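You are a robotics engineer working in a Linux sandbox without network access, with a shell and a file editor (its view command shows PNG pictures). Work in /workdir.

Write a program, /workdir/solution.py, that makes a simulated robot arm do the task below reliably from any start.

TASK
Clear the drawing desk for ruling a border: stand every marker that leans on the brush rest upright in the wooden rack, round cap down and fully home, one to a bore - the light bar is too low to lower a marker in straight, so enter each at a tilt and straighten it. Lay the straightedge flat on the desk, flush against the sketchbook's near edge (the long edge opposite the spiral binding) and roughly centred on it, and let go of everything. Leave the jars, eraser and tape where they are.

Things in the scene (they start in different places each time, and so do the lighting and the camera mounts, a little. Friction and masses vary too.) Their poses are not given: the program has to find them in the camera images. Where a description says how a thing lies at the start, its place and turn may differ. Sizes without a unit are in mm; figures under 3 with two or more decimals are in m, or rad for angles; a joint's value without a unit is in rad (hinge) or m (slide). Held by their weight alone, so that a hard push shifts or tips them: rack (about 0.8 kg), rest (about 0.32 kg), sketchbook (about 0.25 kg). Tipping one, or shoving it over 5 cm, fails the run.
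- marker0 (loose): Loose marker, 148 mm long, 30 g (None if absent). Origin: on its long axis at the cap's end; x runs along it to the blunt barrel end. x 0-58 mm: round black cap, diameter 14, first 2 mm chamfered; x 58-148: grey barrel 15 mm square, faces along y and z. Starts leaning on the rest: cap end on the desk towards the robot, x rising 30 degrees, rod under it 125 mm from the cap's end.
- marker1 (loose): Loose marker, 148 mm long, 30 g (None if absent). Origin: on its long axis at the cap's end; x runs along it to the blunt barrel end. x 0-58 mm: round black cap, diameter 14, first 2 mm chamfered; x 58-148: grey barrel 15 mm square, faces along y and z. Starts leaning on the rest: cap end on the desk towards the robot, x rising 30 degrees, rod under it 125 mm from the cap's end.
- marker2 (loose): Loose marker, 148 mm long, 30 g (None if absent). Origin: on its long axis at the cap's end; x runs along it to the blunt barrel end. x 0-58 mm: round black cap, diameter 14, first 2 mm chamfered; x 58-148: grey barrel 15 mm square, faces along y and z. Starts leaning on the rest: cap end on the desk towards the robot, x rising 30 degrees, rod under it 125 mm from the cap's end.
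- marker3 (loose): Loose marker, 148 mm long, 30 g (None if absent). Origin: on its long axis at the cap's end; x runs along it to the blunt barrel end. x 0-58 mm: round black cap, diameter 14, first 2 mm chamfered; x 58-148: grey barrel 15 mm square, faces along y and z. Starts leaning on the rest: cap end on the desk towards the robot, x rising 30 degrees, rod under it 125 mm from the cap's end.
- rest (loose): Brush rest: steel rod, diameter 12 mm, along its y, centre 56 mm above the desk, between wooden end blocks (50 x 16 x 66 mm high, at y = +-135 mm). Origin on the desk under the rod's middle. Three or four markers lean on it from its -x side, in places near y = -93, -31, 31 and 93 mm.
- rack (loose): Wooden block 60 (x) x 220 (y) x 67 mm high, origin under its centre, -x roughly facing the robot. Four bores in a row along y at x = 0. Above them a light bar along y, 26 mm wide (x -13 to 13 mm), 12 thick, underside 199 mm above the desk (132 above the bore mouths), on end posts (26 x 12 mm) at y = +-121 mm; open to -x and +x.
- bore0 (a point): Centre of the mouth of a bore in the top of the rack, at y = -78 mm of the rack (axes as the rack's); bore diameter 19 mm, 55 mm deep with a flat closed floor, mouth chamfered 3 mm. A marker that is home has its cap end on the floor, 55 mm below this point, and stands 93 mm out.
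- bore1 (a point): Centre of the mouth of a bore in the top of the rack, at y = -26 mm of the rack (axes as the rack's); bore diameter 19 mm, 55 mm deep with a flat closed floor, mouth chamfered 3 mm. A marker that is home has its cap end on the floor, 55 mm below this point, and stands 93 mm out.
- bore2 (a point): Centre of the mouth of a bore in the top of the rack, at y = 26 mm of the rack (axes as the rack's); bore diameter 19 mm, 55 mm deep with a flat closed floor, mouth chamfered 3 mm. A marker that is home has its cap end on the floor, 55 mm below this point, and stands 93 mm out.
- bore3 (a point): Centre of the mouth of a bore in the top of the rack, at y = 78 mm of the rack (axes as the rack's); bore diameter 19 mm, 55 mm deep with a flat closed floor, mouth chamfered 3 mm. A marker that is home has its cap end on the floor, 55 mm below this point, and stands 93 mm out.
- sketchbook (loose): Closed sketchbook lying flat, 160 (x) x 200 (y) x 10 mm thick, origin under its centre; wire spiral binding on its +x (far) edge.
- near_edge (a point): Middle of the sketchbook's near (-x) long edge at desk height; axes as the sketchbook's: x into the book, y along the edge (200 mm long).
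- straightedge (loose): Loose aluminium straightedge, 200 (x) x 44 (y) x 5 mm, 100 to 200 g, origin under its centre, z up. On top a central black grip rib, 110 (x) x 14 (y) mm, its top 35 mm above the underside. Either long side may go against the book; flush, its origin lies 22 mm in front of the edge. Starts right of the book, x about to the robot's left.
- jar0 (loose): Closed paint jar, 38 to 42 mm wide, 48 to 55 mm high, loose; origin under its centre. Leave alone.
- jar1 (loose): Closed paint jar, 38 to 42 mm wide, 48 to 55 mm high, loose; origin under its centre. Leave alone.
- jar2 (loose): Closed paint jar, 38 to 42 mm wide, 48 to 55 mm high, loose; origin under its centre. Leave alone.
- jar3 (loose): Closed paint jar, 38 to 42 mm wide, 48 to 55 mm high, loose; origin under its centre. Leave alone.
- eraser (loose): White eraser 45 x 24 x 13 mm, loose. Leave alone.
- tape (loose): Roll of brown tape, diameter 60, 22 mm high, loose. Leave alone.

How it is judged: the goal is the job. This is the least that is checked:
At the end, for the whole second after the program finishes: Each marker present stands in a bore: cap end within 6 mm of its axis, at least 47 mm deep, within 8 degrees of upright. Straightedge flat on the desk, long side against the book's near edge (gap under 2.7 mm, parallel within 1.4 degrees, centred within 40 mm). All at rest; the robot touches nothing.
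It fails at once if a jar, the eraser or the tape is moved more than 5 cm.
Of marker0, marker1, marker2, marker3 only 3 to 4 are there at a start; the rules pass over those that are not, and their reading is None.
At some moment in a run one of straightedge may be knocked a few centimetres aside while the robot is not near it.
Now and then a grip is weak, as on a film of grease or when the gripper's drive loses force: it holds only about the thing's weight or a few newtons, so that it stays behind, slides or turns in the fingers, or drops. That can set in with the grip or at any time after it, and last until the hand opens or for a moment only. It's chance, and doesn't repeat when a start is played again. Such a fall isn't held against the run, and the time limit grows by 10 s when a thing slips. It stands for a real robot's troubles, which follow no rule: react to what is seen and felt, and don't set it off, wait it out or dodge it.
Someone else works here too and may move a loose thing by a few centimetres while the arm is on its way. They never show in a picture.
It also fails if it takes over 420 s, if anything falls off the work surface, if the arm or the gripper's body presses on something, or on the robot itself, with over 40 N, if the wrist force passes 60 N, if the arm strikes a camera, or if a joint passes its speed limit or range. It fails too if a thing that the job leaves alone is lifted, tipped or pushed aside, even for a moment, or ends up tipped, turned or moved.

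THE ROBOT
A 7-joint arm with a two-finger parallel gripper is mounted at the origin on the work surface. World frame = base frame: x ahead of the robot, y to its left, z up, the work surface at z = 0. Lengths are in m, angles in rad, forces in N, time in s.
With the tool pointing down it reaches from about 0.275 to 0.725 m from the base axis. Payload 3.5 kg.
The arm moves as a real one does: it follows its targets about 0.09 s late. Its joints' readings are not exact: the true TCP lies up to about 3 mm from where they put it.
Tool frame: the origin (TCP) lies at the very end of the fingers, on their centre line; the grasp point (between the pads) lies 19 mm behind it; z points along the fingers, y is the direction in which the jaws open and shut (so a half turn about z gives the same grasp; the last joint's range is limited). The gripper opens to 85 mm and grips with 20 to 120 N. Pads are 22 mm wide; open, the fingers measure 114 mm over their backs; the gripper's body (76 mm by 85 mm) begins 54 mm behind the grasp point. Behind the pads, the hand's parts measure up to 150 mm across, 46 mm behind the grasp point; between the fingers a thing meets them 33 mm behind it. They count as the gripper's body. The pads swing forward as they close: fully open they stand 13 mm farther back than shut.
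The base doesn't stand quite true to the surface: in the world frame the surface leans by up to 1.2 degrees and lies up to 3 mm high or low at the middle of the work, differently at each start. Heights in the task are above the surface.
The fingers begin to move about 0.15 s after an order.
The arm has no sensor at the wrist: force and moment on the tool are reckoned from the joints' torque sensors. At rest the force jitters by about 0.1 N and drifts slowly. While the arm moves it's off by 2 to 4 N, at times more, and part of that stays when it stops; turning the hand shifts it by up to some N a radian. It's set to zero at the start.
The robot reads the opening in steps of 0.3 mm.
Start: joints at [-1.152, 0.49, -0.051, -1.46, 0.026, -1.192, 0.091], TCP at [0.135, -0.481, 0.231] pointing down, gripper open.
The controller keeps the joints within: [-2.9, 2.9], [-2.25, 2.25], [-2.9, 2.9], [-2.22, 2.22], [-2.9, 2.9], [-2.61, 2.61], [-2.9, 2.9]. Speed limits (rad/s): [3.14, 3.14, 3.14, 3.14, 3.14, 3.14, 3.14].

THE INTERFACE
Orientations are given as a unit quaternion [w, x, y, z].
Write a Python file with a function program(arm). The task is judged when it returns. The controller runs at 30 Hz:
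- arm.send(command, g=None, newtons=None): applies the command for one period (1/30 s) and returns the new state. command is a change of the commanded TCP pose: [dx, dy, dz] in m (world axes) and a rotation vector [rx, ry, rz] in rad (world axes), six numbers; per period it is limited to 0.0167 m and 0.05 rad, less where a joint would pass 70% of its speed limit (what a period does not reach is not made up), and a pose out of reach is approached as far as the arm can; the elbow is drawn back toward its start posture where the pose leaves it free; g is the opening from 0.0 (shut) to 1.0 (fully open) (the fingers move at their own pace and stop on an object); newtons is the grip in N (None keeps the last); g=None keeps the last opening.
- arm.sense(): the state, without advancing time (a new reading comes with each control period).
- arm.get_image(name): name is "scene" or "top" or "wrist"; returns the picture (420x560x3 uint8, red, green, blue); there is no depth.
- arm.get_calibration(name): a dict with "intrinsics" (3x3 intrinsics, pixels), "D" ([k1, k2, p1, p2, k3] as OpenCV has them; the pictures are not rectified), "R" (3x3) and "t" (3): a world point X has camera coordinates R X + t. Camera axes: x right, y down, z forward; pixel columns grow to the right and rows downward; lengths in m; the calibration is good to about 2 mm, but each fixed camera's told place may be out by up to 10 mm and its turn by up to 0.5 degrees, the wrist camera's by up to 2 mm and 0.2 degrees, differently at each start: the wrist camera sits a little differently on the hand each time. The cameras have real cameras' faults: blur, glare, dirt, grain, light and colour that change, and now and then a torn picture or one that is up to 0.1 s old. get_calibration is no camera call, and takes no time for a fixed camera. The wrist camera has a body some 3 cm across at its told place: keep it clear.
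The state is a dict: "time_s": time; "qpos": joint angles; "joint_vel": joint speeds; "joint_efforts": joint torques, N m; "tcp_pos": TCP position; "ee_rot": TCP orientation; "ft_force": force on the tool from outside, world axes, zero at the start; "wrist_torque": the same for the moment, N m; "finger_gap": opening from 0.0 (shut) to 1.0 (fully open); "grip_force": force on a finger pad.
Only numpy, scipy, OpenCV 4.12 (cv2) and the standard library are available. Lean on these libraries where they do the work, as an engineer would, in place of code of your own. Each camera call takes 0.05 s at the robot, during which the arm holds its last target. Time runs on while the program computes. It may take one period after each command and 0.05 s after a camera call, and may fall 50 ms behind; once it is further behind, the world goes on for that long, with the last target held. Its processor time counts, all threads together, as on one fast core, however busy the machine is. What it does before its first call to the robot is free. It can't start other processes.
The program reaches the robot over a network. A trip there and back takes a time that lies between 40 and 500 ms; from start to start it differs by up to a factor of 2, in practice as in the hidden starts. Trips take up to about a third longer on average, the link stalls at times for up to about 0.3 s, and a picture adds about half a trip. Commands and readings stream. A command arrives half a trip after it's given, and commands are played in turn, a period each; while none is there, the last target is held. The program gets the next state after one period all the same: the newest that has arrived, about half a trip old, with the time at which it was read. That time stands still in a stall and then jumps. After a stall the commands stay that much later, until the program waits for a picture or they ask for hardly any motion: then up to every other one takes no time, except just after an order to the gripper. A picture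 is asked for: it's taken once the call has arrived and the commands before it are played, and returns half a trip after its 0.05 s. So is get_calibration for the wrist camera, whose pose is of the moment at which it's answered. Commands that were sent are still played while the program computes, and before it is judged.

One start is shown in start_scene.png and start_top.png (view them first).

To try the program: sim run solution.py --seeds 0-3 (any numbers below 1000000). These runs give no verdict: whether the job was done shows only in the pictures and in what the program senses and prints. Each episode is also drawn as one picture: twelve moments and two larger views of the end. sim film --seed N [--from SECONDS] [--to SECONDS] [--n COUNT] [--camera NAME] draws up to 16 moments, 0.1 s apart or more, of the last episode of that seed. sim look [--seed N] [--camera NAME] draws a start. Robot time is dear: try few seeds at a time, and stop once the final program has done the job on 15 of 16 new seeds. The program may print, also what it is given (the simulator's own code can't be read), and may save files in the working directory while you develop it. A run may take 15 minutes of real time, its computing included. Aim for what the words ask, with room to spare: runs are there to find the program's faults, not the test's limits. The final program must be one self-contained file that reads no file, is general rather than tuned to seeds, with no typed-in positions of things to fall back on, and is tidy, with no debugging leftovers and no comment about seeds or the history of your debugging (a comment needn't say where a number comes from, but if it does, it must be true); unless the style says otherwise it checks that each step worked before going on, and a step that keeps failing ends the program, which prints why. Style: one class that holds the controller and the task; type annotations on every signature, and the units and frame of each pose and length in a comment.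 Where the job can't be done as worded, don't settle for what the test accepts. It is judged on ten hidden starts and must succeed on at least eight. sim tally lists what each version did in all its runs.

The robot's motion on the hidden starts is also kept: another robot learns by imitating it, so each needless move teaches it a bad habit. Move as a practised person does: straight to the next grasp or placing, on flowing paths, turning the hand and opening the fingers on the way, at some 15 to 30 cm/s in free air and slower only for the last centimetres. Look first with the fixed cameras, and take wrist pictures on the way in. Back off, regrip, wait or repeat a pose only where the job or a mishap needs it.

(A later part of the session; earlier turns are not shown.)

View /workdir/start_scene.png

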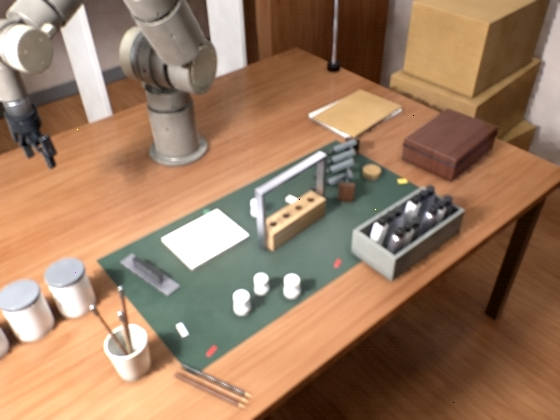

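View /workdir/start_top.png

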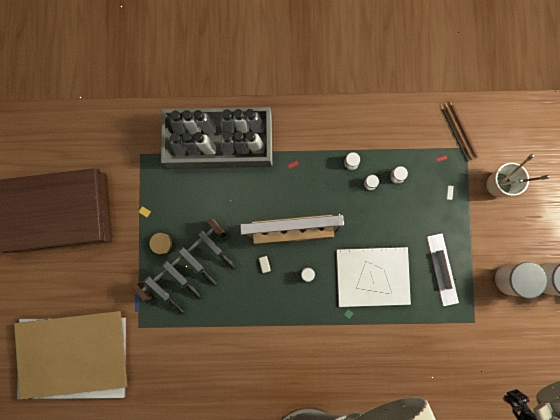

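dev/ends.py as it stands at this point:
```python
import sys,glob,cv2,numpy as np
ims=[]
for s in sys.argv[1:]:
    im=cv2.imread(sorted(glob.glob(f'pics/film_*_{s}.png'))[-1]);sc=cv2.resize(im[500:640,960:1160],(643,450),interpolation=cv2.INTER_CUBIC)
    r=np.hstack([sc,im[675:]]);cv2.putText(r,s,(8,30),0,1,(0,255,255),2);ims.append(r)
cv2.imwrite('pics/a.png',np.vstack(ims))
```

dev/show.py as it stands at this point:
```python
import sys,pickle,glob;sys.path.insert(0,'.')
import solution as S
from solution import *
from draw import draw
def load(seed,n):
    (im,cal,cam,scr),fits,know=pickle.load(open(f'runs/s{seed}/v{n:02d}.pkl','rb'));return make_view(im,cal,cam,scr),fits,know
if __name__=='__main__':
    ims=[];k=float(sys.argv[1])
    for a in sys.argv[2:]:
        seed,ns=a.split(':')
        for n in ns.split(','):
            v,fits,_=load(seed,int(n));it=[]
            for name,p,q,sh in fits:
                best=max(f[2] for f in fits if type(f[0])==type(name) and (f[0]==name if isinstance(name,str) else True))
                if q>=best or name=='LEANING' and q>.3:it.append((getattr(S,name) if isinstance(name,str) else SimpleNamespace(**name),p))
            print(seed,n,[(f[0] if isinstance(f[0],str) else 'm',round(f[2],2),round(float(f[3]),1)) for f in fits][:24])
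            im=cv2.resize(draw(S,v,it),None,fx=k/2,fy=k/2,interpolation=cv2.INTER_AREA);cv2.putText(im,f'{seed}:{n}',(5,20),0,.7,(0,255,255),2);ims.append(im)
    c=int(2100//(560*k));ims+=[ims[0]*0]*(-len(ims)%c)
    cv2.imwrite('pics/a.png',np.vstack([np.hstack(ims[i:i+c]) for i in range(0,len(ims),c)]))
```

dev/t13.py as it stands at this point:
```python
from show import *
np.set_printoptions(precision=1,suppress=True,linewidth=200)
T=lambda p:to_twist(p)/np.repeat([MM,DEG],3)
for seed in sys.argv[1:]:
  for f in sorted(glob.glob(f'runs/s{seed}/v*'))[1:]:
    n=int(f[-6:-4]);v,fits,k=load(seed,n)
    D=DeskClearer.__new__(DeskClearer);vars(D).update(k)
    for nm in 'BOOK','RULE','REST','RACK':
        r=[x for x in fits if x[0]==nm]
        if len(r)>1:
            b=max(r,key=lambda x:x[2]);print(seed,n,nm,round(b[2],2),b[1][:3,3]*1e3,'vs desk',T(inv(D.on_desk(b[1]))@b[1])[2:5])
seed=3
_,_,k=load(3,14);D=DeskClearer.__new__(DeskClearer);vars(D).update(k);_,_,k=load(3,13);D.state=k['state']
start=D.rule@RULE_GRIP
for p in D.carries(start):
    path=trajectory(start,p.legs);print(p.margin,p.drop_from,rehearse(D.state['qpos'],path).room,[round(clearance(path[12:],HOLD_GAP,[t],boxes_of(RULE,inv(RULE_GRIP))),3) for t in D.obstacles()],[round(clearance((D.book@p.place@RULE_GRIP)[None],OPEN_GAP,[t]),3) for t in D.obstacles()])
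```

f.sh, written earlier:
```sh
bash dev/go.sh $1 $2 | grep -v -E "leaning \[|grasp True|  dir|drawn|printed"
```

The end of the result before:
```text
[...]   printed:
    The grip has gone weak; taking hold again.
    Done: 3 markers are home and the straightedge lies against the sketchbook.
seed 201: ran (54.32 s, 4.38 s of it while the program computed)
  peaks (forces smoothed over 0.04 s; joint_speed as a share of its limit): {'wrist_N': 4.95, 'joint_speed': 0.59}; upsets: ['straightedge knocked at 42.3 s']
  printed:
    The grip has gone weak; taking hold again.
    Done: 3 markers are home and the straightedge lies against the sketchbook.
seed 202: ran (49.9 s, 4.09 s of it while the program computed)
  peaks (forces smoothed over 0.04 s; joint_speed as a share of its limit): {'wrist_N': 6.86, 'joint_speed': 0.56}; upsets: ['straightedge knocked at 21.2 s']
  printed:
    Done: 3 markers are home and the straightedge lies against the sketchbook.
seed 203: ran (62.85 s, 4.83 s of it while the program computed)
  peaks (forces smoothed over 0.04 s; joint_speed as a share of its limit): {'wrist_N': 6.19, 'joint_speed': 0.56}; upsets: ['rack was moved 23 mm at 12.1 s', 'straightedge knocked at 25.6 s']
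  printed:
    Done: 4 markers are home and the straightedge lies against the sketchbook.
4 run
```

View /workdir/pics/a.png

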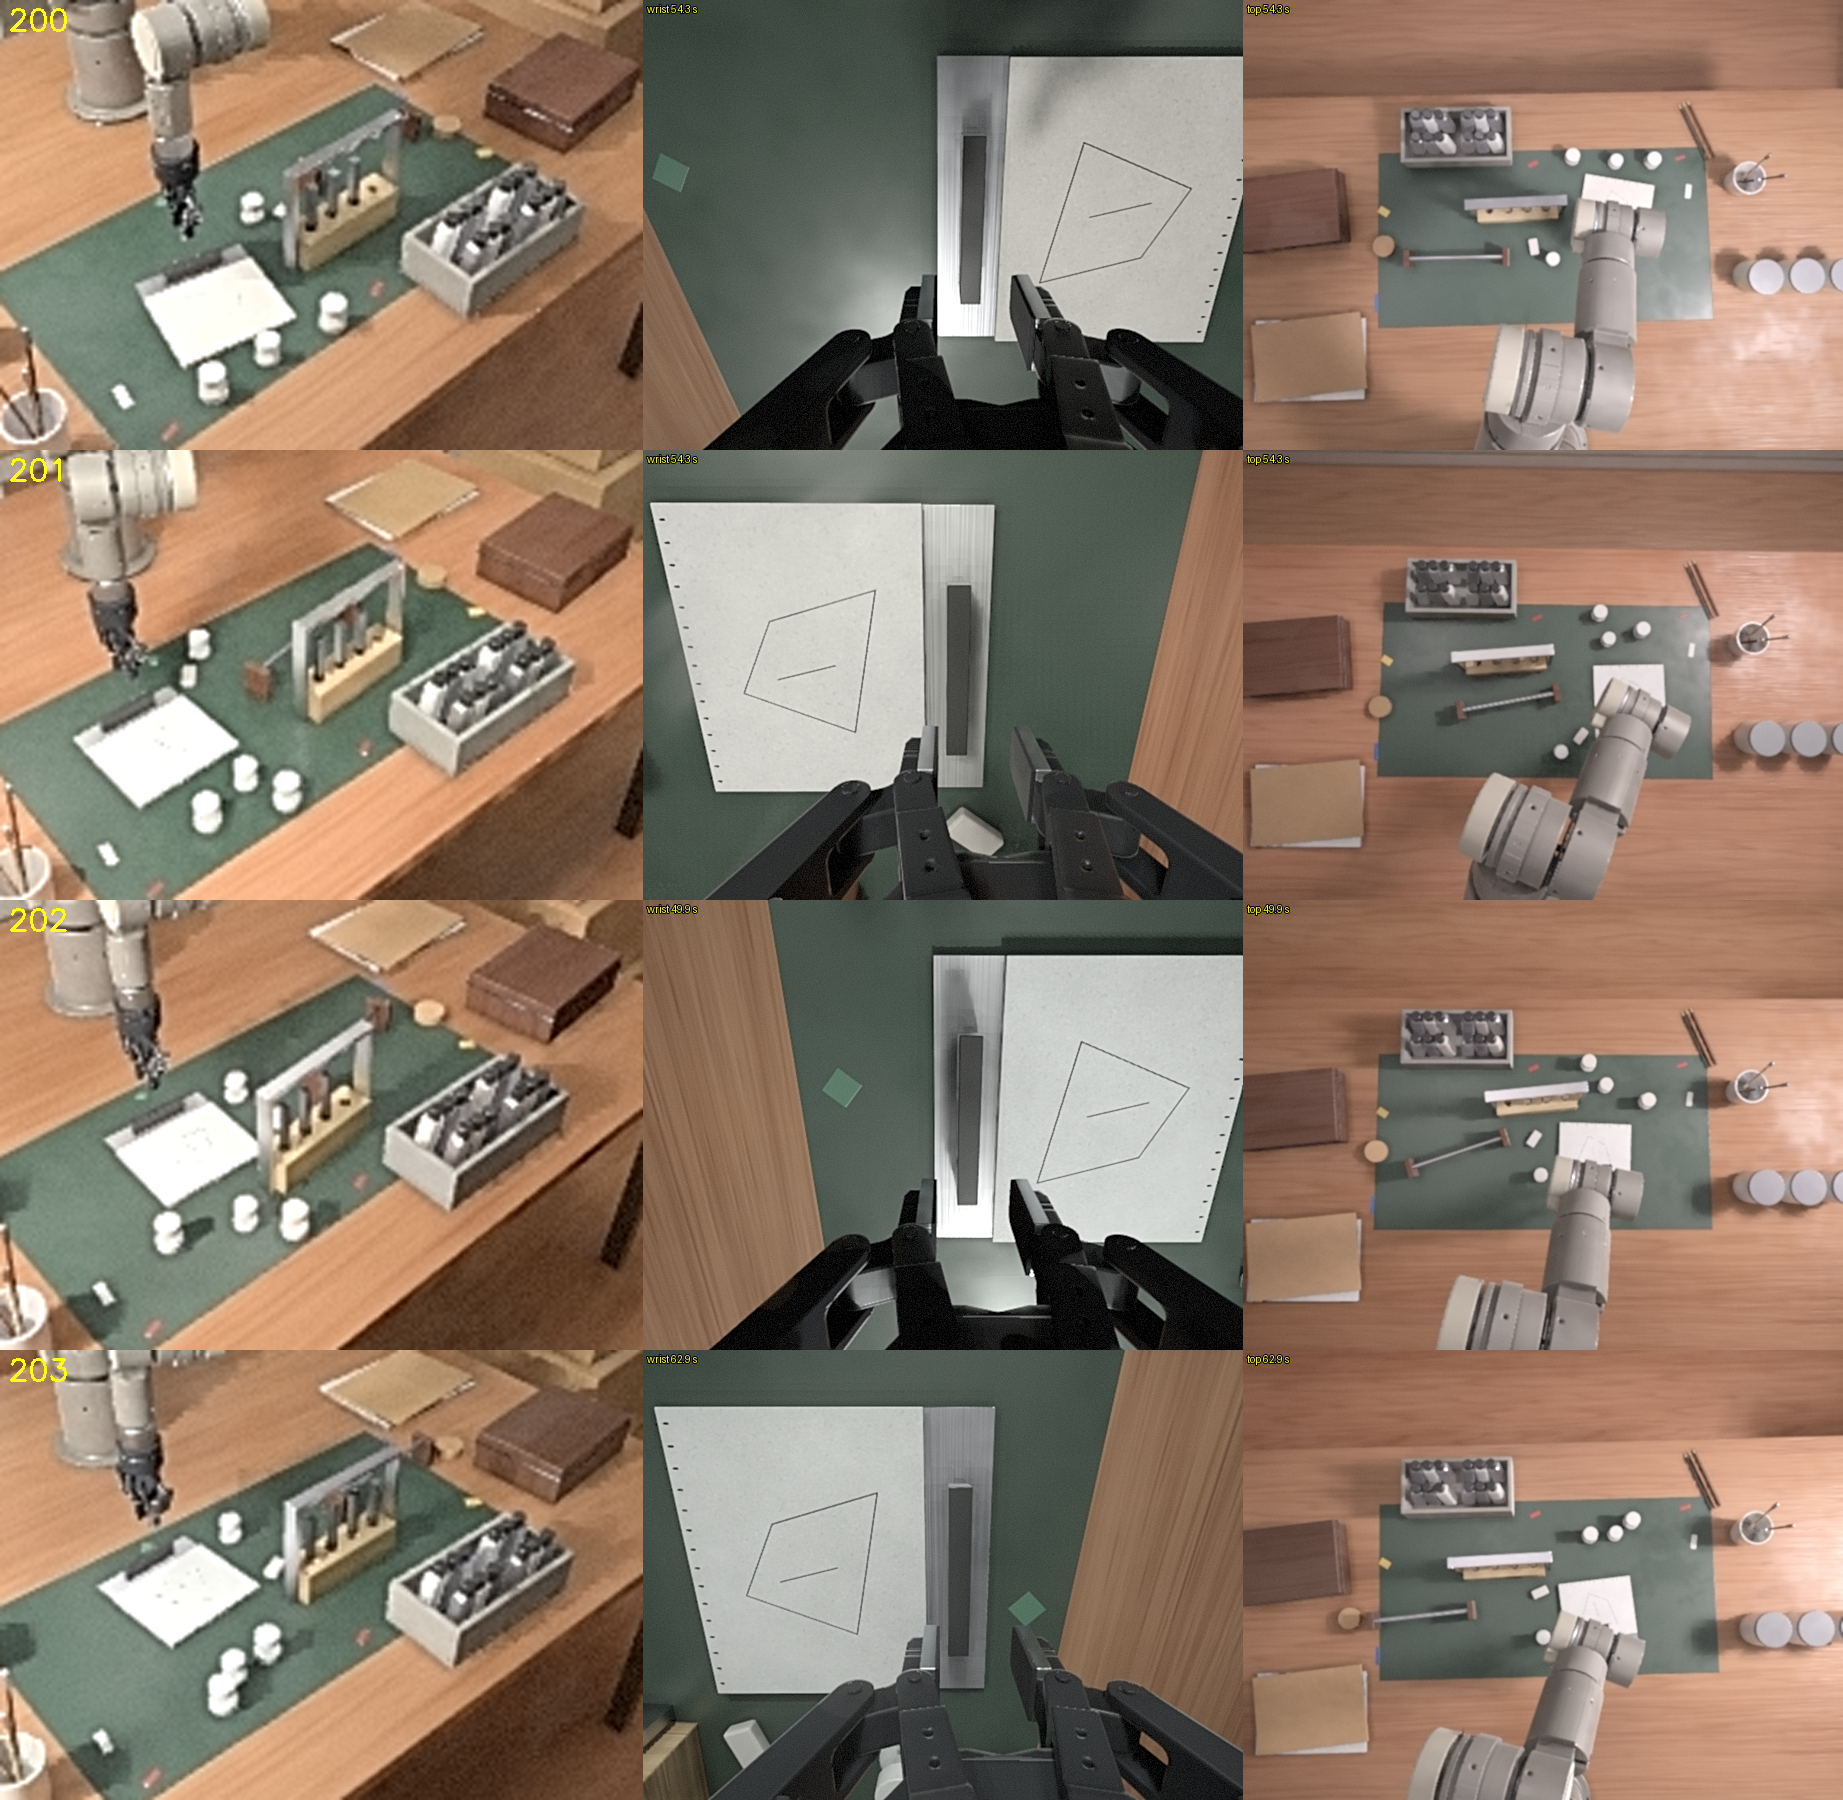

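```bash
cd /workdir && sim run solution.py --seeds 204-207 | tee -a dev/final.log | grep -v drawn; python3 dev/ends.py 204 205 206 207; sim tally | tail -1
```

View /workdir/pics/a.png

```text
seed 204: ran (66.18 s, 7.02 s of it while the program computed)
  peaks (forces smoothed over 0.04 s; joint_speed as a share of its limit): {'wrist_N': 9.42, 'joint_speed': 0.56}
  printed:
    A marker has slipped out of the fingers.
    The straightedge is not flush; taking it again.
    Done: 3 markers are home and the straightedge lies against the sketchbook.
seed 205: ran (50.59 s, 4.33 s of it while the program computed)
  peaks (forces smoothed over 0.04 s; joint_speed as a share of its limit): {'wrist_N': 6.09, 'joint_speed': 0.57}; upsets: ['rack was moved 21 mm at 7.6 s']
  printed:
    Done: 3 markers are home and the straightedge lies against the sketchbook.
seed 206: stopped at 56.23 s: the force at the wrist passed 60 N (56.23 s, 4.54 s of it while the program computed)
  peaks (forces smoothed over 0.04 s; joint_speed as a share of its limit): {'wrist_N': 60.99, 'joint_speed': 0.56}; upsets: ['rack was moved 22 mm at 9.2 s']
  printed:
    The straightedge is not flush; taking it again.
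seed 207: ran (79.71 s, 6.52 s of it while the program computed)
  peaks (forces smoothed over 0.04 s; joint_speed as a share of its limit): {'wrist_N': 33.58, 'joint_speed': 0.57}; upsets: ['rack was moved 16 mm at 7.8 s', 'straightedge knocked at 8.2 s']
  printed:
    A marker has not gone into its bore; backing out.
    Laying a marker down for a new grip.
    Done: 4 markers are home and the straightedge lies against the sketchbook.
4 run
version 19, solution.py as it stands: 8 runs, on seeds 200-207; peak wrist force 61 N, highest fall 2 mm, largest shift of a thing to be left alone 0 mm
```

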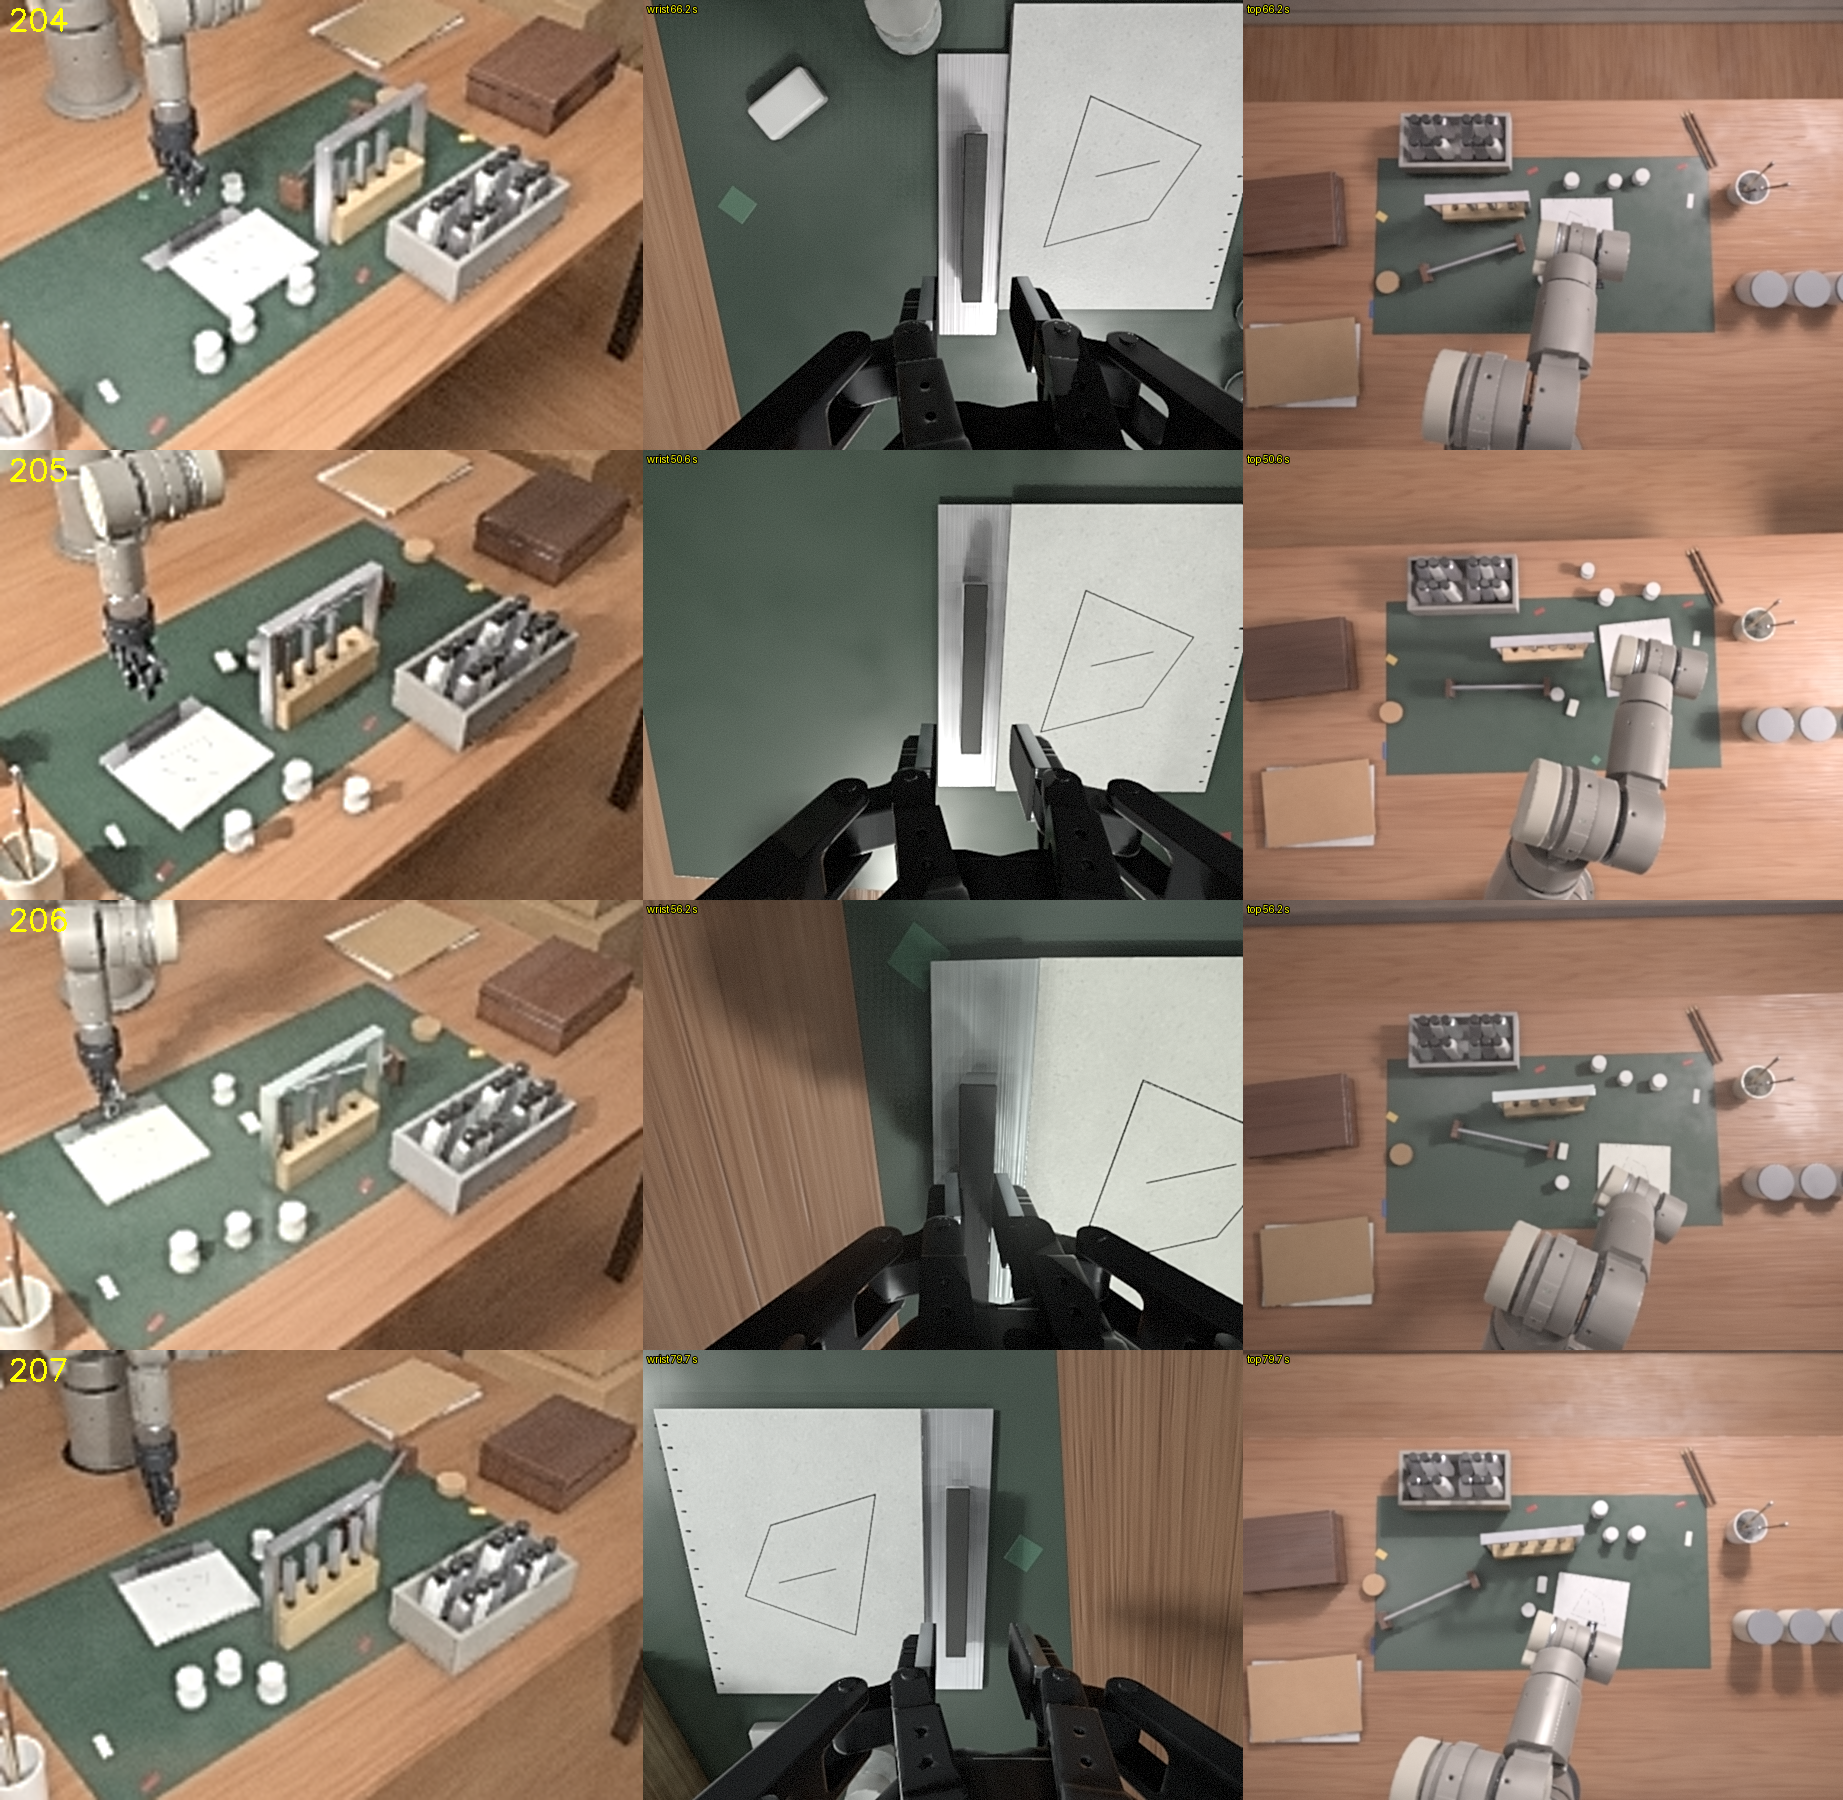

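```bash
cd /workdir && export OMP_NUM_THREADS=1 OPENBLAS_NUM_THREADS=1; sim film --seed 206 --from 47 --to 56.2 --n 16 --camera wrist; cp pics/part_*206*.png pics/b.png; bash dev/f.sh 206-207 | cut -c1-190; bash dev/f.sh 204 | cut -c1-190 | tail -12
```

View /workdir/pics/b.png

```text
picture: /workdir/pics/part_2_206.png
seed 206: ran (85.42 s, 7.45 s of it while the program computed)
  peaks (forces smoothed over 0.04 s; joint_speed as a share of its limit): {'wrist_N': 37.42, 'joint_speed': 0.71}; upsets: ['rack was moved 22 mm at 9.2 s', 'straightedge knocked at 56.6 s
      12.9 v4 held  [-0.7  0.7 -0.2 -0.  -0.1 -0.1] [0.46 0.41 0.48 0.43 0.51 0.43]
      12.9 v4 rack True [-4.2 18.6 -0.8 -0.   0.2 -0.1] [0.71 0.43 0.7  0.72 0.71 0.68 0.36]
      14.8 v4 move False dF [10.3  3.  18.4] gap 14.4
      15.5 v4 move True dF [12.6  9.5 36. ] gap 14.4
      16.0 v5 held SLIP [-14.2  -0.2   5.5   0.1  -1.2   0.3] [0.33 0.46 0.55 0.55 0.61 0.52]
    A marker has not gone into its bore; backing out.
      17.5 v5 enter False cap [ 6.6 -0.1  1.9] F [-12.  -6.  -2.] [ 1.  4. 36.] end [ 2.9  0.5 -8.8] [-1.  0. -2.] yaw 0
      18.2 v6 held SLIP [-15.1  -0.8  -0.4   0.   -1.6   0. ] [0.15 0.22 0.51 0.44 0.49 0.31]
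      18.2 v6 rack True [-1.3 -4.4  6.  -0.4 -1.  -0.2] [0.63 0.49 0.62 0.62 0.69 0.7  0.54]
    Laying a marker down for a new grip.
      24.8 v7 resync [  5.155  -2.647  -0.717   6.792 -25.084  -6.161] [ 0.527  0.024 -0.113 -2.057 -0.044 -0.864  0.212]
      24.8 v7 stray (array([0.31 , 0.085, 0.004]), array([0.986, 0.169, 0.003])) 
      32.3 v8 held SLIP [  2.8  -1.5 -15.   -0.    0.4   0. ] [0.32 0.32 0.44 0.35 0.45 0.35]
      32.3 v8 rack True [-0.2  0.2 -1.8  0.5  0.1  0.2] [0.76 0.55 0.65 0.66 0.75 0.75 0.76]
    Laying a marker down for a new grip.
      38.8 v9 stray (array([0.278, 0.082, 0.003]), array([0.988, 0.153, 0.005])) 
      46.1 v10 held  [-1.9  0.9 -1.6 -0.  -1.8 -0.1] [0.38 0.37 0.31 0.44 0.5  0.38 0.46]
      46.1 v10 rack True [-0.3 -0.6  0.4 -0.3 -0.  -0.1] [0.77 0.58 0.66 0.66 0.77 0.77 0.77]
      49.5 v11 held  [ 0.4 -0.  -0.1  0.   0.1  0. ] [0.51 0.51]
      49.7 v11 enter True cap [0.3 0.4 2.2] F [-2. -2. -0.] [2. 1. 3.] end [  1.2  -0.6 -42. ] [-1. -1.  0.] yaw -12
      57.1 v13 held  [ 1.1  0.   0.3  0.  -0.2  0.1] [0.42 0.47 0.01 0.51 0.48 0.03]
      57.1 v13 rack True [-0.6 -1.   1.9 -0.2  0.1 -0.1] [0.49 0.34 0.53 0.53 0.64 0.63 0.64]
      60.6 v14 held  [ 0.2  0.1  0.4 -0.  -0.1 -0. ] [0.61 0.61]
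      60.8 v14 enter True cap [0.4 0.9 1.8] F [-0. -0. -1.] [4. 3. 3.] end [  0.   -0.1 -42.6] [-0.  1. -0.] yaw 0
      68.2 v16 held  [-0.4 -0.1  0.3 -0.  -0.   0. ] [0.53 0.52]
      68.2 v16 rack True [-0.7  1.3 -0.6  0.5 -0.1  0.3] [0.61 0.22 0.51 0.56 0.61 0.61 0.61]
      71.6 v17 held  [ 1.1  0.2  0.3 -0.1 -0.5 -0.1] [0.57 0.57]
      71.8 v17 enter True cap [0.2 0.2 0.8] F [-0. -2. -1.] [5. 1. 5.] end [ -0.    0.2 -45.5] [ 2. -1. -0.] yaw 0
      80.4 v20 held  [ 0.2  1.3 -0.   0.   0.  -0.1] [0.55 0.56]
      83.7 v21 flush True [-1.  -0.4  0.8 -0.5] [0.84 0.51 0.73 0.84 0.84 0.84 0.61 0.97 0.56 0.66 0.79 0.96 0.67 0.7 ]
    Done: 3 markers are home and the straightedge lies against the sketchbook.
      83.7 v21 DONE track [ 0.5 -0.   0.2] [1.2 0.8 0.5]
seed 207: ran (61.56 s, 4.89 s of it while the program computed)
  peaks (forces smoothed over 0.04 s; joint_speed as a share of its limit): {'wrist_N': 10.35, 'joint_speed': 0.56}; upsets: ['rack was moved 16 mm at 7.8 s', 'straightedge knocked at 8.2 s'
      12.7 v4 held  [-0.4  1.5 -0.2  0.1 -0.   0.1] [0.38 0.62]
      12.7 v4 rack True [10.  -4.9  2.8 -0.2  0.6 -0.4] [0.74 0.38 0.72 0.72 0.75 0.75 0.02]
      15.9 v5 held  [ 0.3 -0.1 -0.  -0.  -0.1 -0.1] [0.58 0.58]
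      16.1 v5 enter True cap [0.  0.2 1.3] F [-1. -3. -1.] [4. 0. 2.] end [  0.4  -0.8 -49.1] [-0. -0. -0.] yaw -12
      23.4 v7 held  [0.1 0.8 0.3 0.1 0.2 0.1] [0.53 0.49]
      23.4 v7 rack True [ 1.1 -0.8  1.7 -0.  -0.2 -0.1] [0.74 0.28 0.57 0.73 0.74 0.74 0.74]
      26.7 v8 held  [-0.3 -0.1  0.5 -0.1 -0.2 -0. ] [0.63 0.63]
      27.0 v8 enter True cap [0.1 0.8 1.4] F [-2. -2. -1.] [2. 1. 1.] end [ -0.3   0.6 -49.8] [-1.  0. -0.] yaw 0
      34.3 v10 held  [-0.1  0.5  0.3 -0.  -0.   0. ] [0.47 0.47 0.45 0.35 0.32 0.3 ]
      34.3 v10 rack True [-1.2  0.3 -1.7  0.6 -0.1  0.4] [0.66 0.29 0.56 0.59 0.66 0.66 0.66]
      37.8 v11 held  [ 1.2 -0.   0.2 -0.  -0.3  0. ] [0.56 0.56]
      38.0 v11 enter True cap [-0.3 -0.1  1.7] F [-2. -1. -1.] [4. 1. 3.] end [  0.8   0.4 -45.1] [-2.  0.  0.] yaw -12
      44.7 v12 move True dF [ 4.2  5.3 11.5] gap 14.4
      45.3 v13 held  [ 0.6  0.3  0.6 -0.1  0.2 -0.1] [0.61 0.58]
      45.3 v13 rack True [ 0.2 -0.4  0.1 -0.5  0.1 -0.1] [0.69 0.25 0.58 0.69 0.68 0.67 0.69]
      48.5 v14 held  [ 0.6 -0.   0.4 -0.1 -0.2 -0. ] [0.66 0.66]
      48.8 v14 enter True cap [-0.2  0.4  1.9] F [-1. -2. -1.] [4. 1. 2.] end [ -0.5   0.4 -49.6] [-0. -1. -1.] yaw 0
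      56.2 v16 move True dF [ 3.4  5.2 17.2] gap 13.5
      56.8 v17 held  [ 1.4 -0.1 -0.4 -0.1  0.2 -0.1] [0.83 0.83]
      59.9 v18 flush True [-0.2  0.  -0.5  1.5] [0.93 0.62 0.93 0.93 0.93 0.92 0.5  0.97 0.63 0.61 0.97 0.42 0.58 0.99]
    Done: 4 markers are home and the straightedge lies against the sketchbook.
      59.9 v18 DONE track [0.3 0.3 0. ] [0.5 0.7 0.9]
2 run
       low margin lay_rule carries 0.28
      61.7 v20 held  [ 0.2  0.6 -0.2 -0.  -0.3 -0. ] [0.86 0.86]
      64.8 v21 flush False [  2.1   1.7 -29.5   4. ] [0.86 0.55 0.85 0.85 0.86 0.81 0.56 0.86 0.39 0.86 0.86 0.82 0.78 0.86]
      65.7 v22 flush False [  2.1   1.5 -29.8   2.9] [0.85 0.56 0.85 0.85 0.85 0.82 0.84 0.86 0.34 0.74 0.86 0.84 0.8  0.86]
    The straightedge is not flush; taking it again.
       low margin lay_rule carries 0.52
      68.4 v22 move True dF [ 4.   2.4 11.6] gap 13.5
      69.0 v23 held  [ 0.1  0.6 -0.4 -0.  -0.1 -0. ] [0.86 0.86]
      72.1 v24 flush True [ -0.2  -0.6 -36.    0.5] [0.87 0.58 0.87 0.87 0.87 0.84 0.51 0.84 0.38 0.84 0.84 0.79 0.8  0.85]
    Done: 3 markers are home and the straightedge lies against the sketchbook.
      72.1 v24 DONE track [ 0.1  0.1 -0.1] [0.3 0.3 0.5]
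1 run
```

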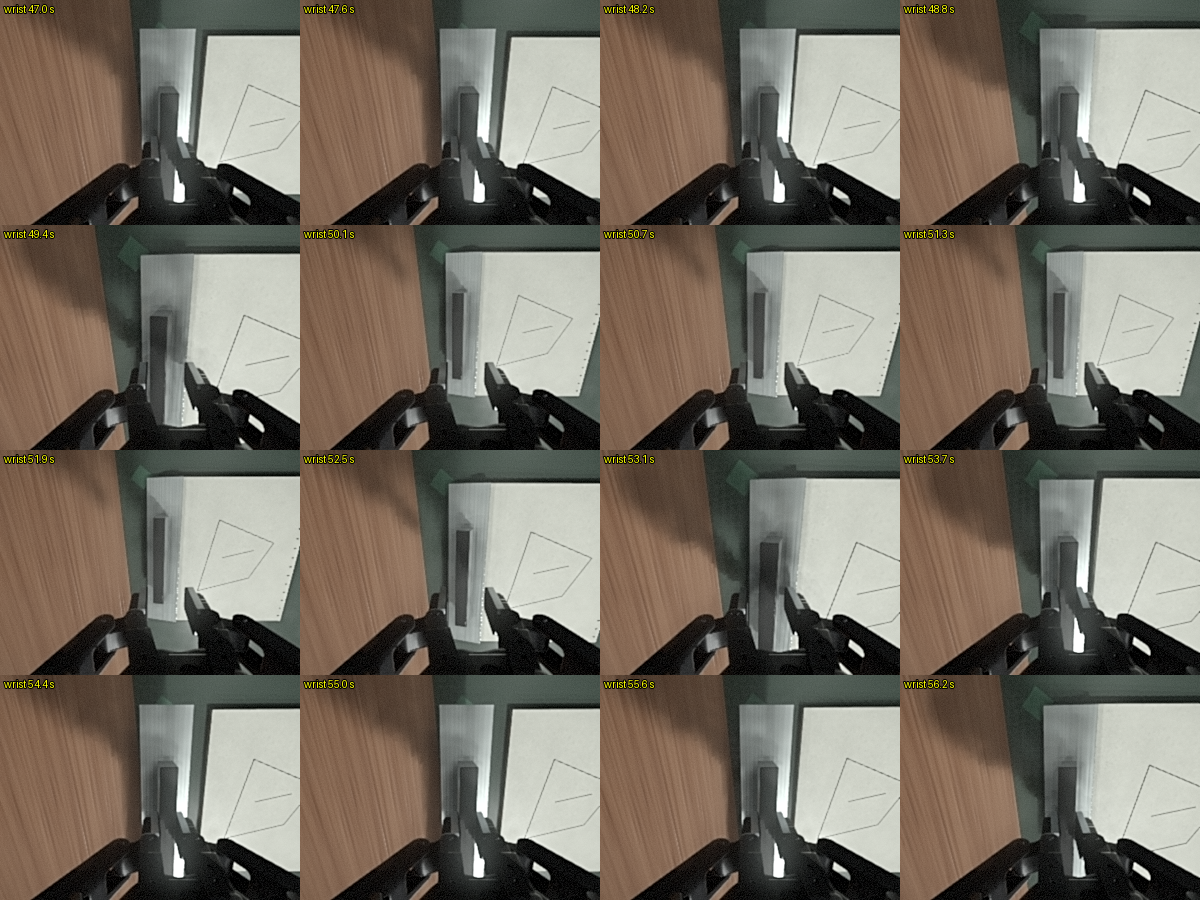

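```bash
cd /workdir && export OMP_NUM_THREADS=1 OPENBLAS_NUM_THREADS=1; python3 dev/show.py 1.25 206:20,4,5,2,3,8 204:20,21,24; python3 dev/t13.py 206 204 | grep -E "^20"
```

View /workdir/pics/a.png

```text
206 20 [('m', 0.55, 0.6), ('m', 0.56, 0.6), ('BOOK', 0.79, 0.4), ('BOOK', 0.78, 0.2), ('BOOK', 0.77, 0.4), ('BOOK', 0.77, 0.4), ('BOOK', 0.8, 0.4), ('BOOK', 0.8, 0.3), ('BOOK', 0.26, 0.4)]
206 4 [('m', 0.46, 0.6), ('m', 0.41, 0.6), ('m', 0.48, 0.6), ('m', 0.43, 0.6), ('m', 0.51, 0.6), ('m', 0.43, 0.7), ('RACK', 0.71, 0.3), ('RACK', 0.43, 0.4), ('RACK', 0.7, 0.3), ('RACK', 0.72, 0.3), ('RACK', 0.71, 0.3), ('RACK', 0.68, 0.3), ('RACK', 0.36, 0.4)]
206 5 [('m', 0.33, 0.7), ('m', 0.46, 0.7), ('m', 0.55, 0.7), ('m', 0.55, 0.7), ('m', 0.61, 0.7), ('m', 0.52, 0.7)]
206 2 [('REST_TOP', 0.26, 1.0), ('REST_TOP', 0.09, 1.0), ('REST_TOP', 0.25, 1.0), ('REST', 0.35, 1.0), ('REST', 0.28, 1.0), ('REST', 0.34, 1.0), ('REST', 0.35, 1.0), ('REST', 0.27, 1.0), ('REST', 0.19, 1.0), ('REST', 0.35, 1.0), ('LEANING', 0.39, 1.0), ('LEANING', -0.09, 1.0), ('LEANING', 0.49, 1.0), ('LEANING', 0.54, 1.0)]
206 3 [('LEANING', 0.43, 1.0), ('LEANING', 0.43, 1.0), ('LEANING', 0.43, 1.0)]
206 8 [('m', 0.32, 0.7), ('m', 0.32, 0.7), ('m', 0.44, 0.7), ('m', 0.35, 0.8), ('m', 0.45, 0.6), ('m', 0.35, 0.8), ('RACK', 0.76, 0.4), ('RACK', 0.55, 0.3), ('RACK', 0.65, 0.4), ('RACK', 0.66, 0.4), ('RACK', 0.75, 0.4), ('RACK', 0.75, 0.4), ('RACK', 0.76, 0.4)]
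204 20 [('m', 0.86, 0.6), ('m', 0.86, 0.6), ('BOOK', 0.79, 0.3), ('BOOK', 0.53, 0.4), ('BOOK', 0.79, 0.4), ('BOOK', 0.76, 0.3), ('BOOK', 0.79, 0.3), ('BOOK', 0.63, 0.3), ('BOOK', 0.79, 0.3)]
204 21 [('RULE', 0.86, 0.9), ('RULE', 0.55, 1.0), ('RULE', 0.85, 0.9), ('RULE', 0.85, 0.9), ('RULE', 0.86, 0.9), ('RULE', 0.81, 0.9), ('RULE', 0.56, 0.9), ('BOOK', 0.86, 0.3), ('BOOK', 0.39, 0.8), ('BOOK', 0.86, 0.5), ('BOOK', 0.86, 0.3), ('BOOK', 0.82, 0.3), ('BOOK', 0.78, 0.4), ('BOOK', 0.86, 0.3)]
204 24 [('RULE', 0.87, 0.9), ('RULE', 0.58, 1.0), ('RULE', 0.87, 0.9), ('RULE', 0.87, 0.9), ('RULE', 0.87, 0.9), ('RULE', 0.84, 0.9), ('RULE', 0.51, 0.9), ('BOOK', 0.84, 0.5), ('BOOK', 0.38, 0.7), ('BOOK', 0.84, 0.5), ('BOOK', 0.84, 0.5), ('BOOK', 0.79, 0.5), ('BOOK', 0.8, 0.5), ('BOOK', 0.85, 0.3)]
206 2 REST 0.35 [587.6 136.4  -3.4] vs desk [-3.4 -0.1 -0.2]
206 4 RACK 0.72 [687.2  21.8  -3.4] vs desk [-0.8 -0.   0.2]
206 6 RACK 0.7 [686.2  17.4   2.7] vs desk [ 5.3 -0.4 -0.9]
206 8 RACK 0.76 [686.   17.6   0.8] vs desk [ 2.6  0.2 -0.6]
206 10 RACK 0.77 [685.7  17.    1.2] vs desk [ 2.7 -0.1 -0.6]
206 13 RACK 0.64 [685.1  15.9   3.1] vs desk [ 4.3 -0.2 -0.4]
206 16 RACK 0.61 [684.4  17.1   2.5] vs desk [ 3.3  0.3 -0.4]
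206 19 RULE 0.93 [ 522.9 -483.9   -1. ] vs desk [-1.8  0.  -0.3]
206 20 BOOK 0.8 [ 482.8 -229.9    5.9] vs desk [ 8.1 -0.   0. ]
206 21 BOOK 0.97 [ 486.1 -230.    -1.3] vs desk [ 0.8 -0.1 -0.4]
206 21 RULE 0.84 [ 385.1 -222.9   -2.7] vs desk [ 0.4 -1.7 -0.3]
204 2 REST 0.61 [540.3 195.7   2.1] vs desk [ 2.1  0.1 -0.2]
204 4 RACK 0.8 [679.1 159.3   6.5] vs desk [ 4.4  0.1 -0.3]
204 7 RACK 0.72 [679.5 160.    7.4] vs desk [ 4.7  0.  -0.1]
204 10 RACK 0.68 [680.6 160.8   8. ] vs desk [ 4.8  0.5 -0.2]
204 13 RULE 0.94 [ 509.3 -468.6    0.7] vs desk [ 0.9 -0.2  0.2]
204 14 BOOK 0.86 [625.5 -95.6   2.3] vs desk [-0.3  0.2  0.1]
204 15 BOOK 0.85 [629.6 -97.9   0. ] vs desk [-2.6  0.1  0.1]
204 15 RULE 0.88 [ 525.9 -127.5    2.1] vs desk [ 0.3 -0.9 -0.4]
204 16 BOOK 0.86 [629.7 -98.6  -0.9] vs desk [-3.6 -0.1 -0.2]
204 16 RULE 0.85 [ 525.7 -127.8    2.5] vs desk [ 0.6 -0.9 -0.4]
204 17 BOOK 0.86 [625.4 -91.5   9.9] vs desk [ 7.2  0.  -0.2]
204 18 BOOK 0.86 [628.7 -98.1  -0.2] vs desk [-2.8  0.2  0.3]
204 18 RULE 0.93 [ 523.5 -124.2    0.8] vs desk [-1.  0. -0.]
204 19 BOOK 0.85 [629.6 -98.3   0.4] vs desk [-2.3  0.   0.1]
204 19 RULE 0.94 [ 524.2 -124.1    1.5] vs desk [-0.3 -0.1  0. ]
204 20 BOOK 0.79 [629.9 -96.8   2.6] vs desk [-0.1  0.   0.1]
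204 21 BOOK 0.86 [633.6 -98.6  -1.2] vs desk [-3.9 -0.1 -0.2]
204 21 RULE 0.86 [ 530.  -129.2    1.9] vs desk [ 0.  -1.1 -0.4]
204 22 BOOK 0.86 [634.1 -98.2   0.1] vs desk [-2.5  0.   0.1]
204 22 RULE 0.85 [ 530.6 -129.2    2.2] vs desk [ 0.4 -1.1 -0.3]
204 23 BOOK 0.88 [ 634.3 -101.1   -2.2] vs desk [-4.9  0.1 -0.1]
204 24 BOOK 0.85 [635.6 -96.9   2.1] vs desk [-0.5  0.1  0.1]
204 24 RULE 0.87 [ 534.5 -134.3    1.8] vs desk [-0.  -1.  -0.3]
```

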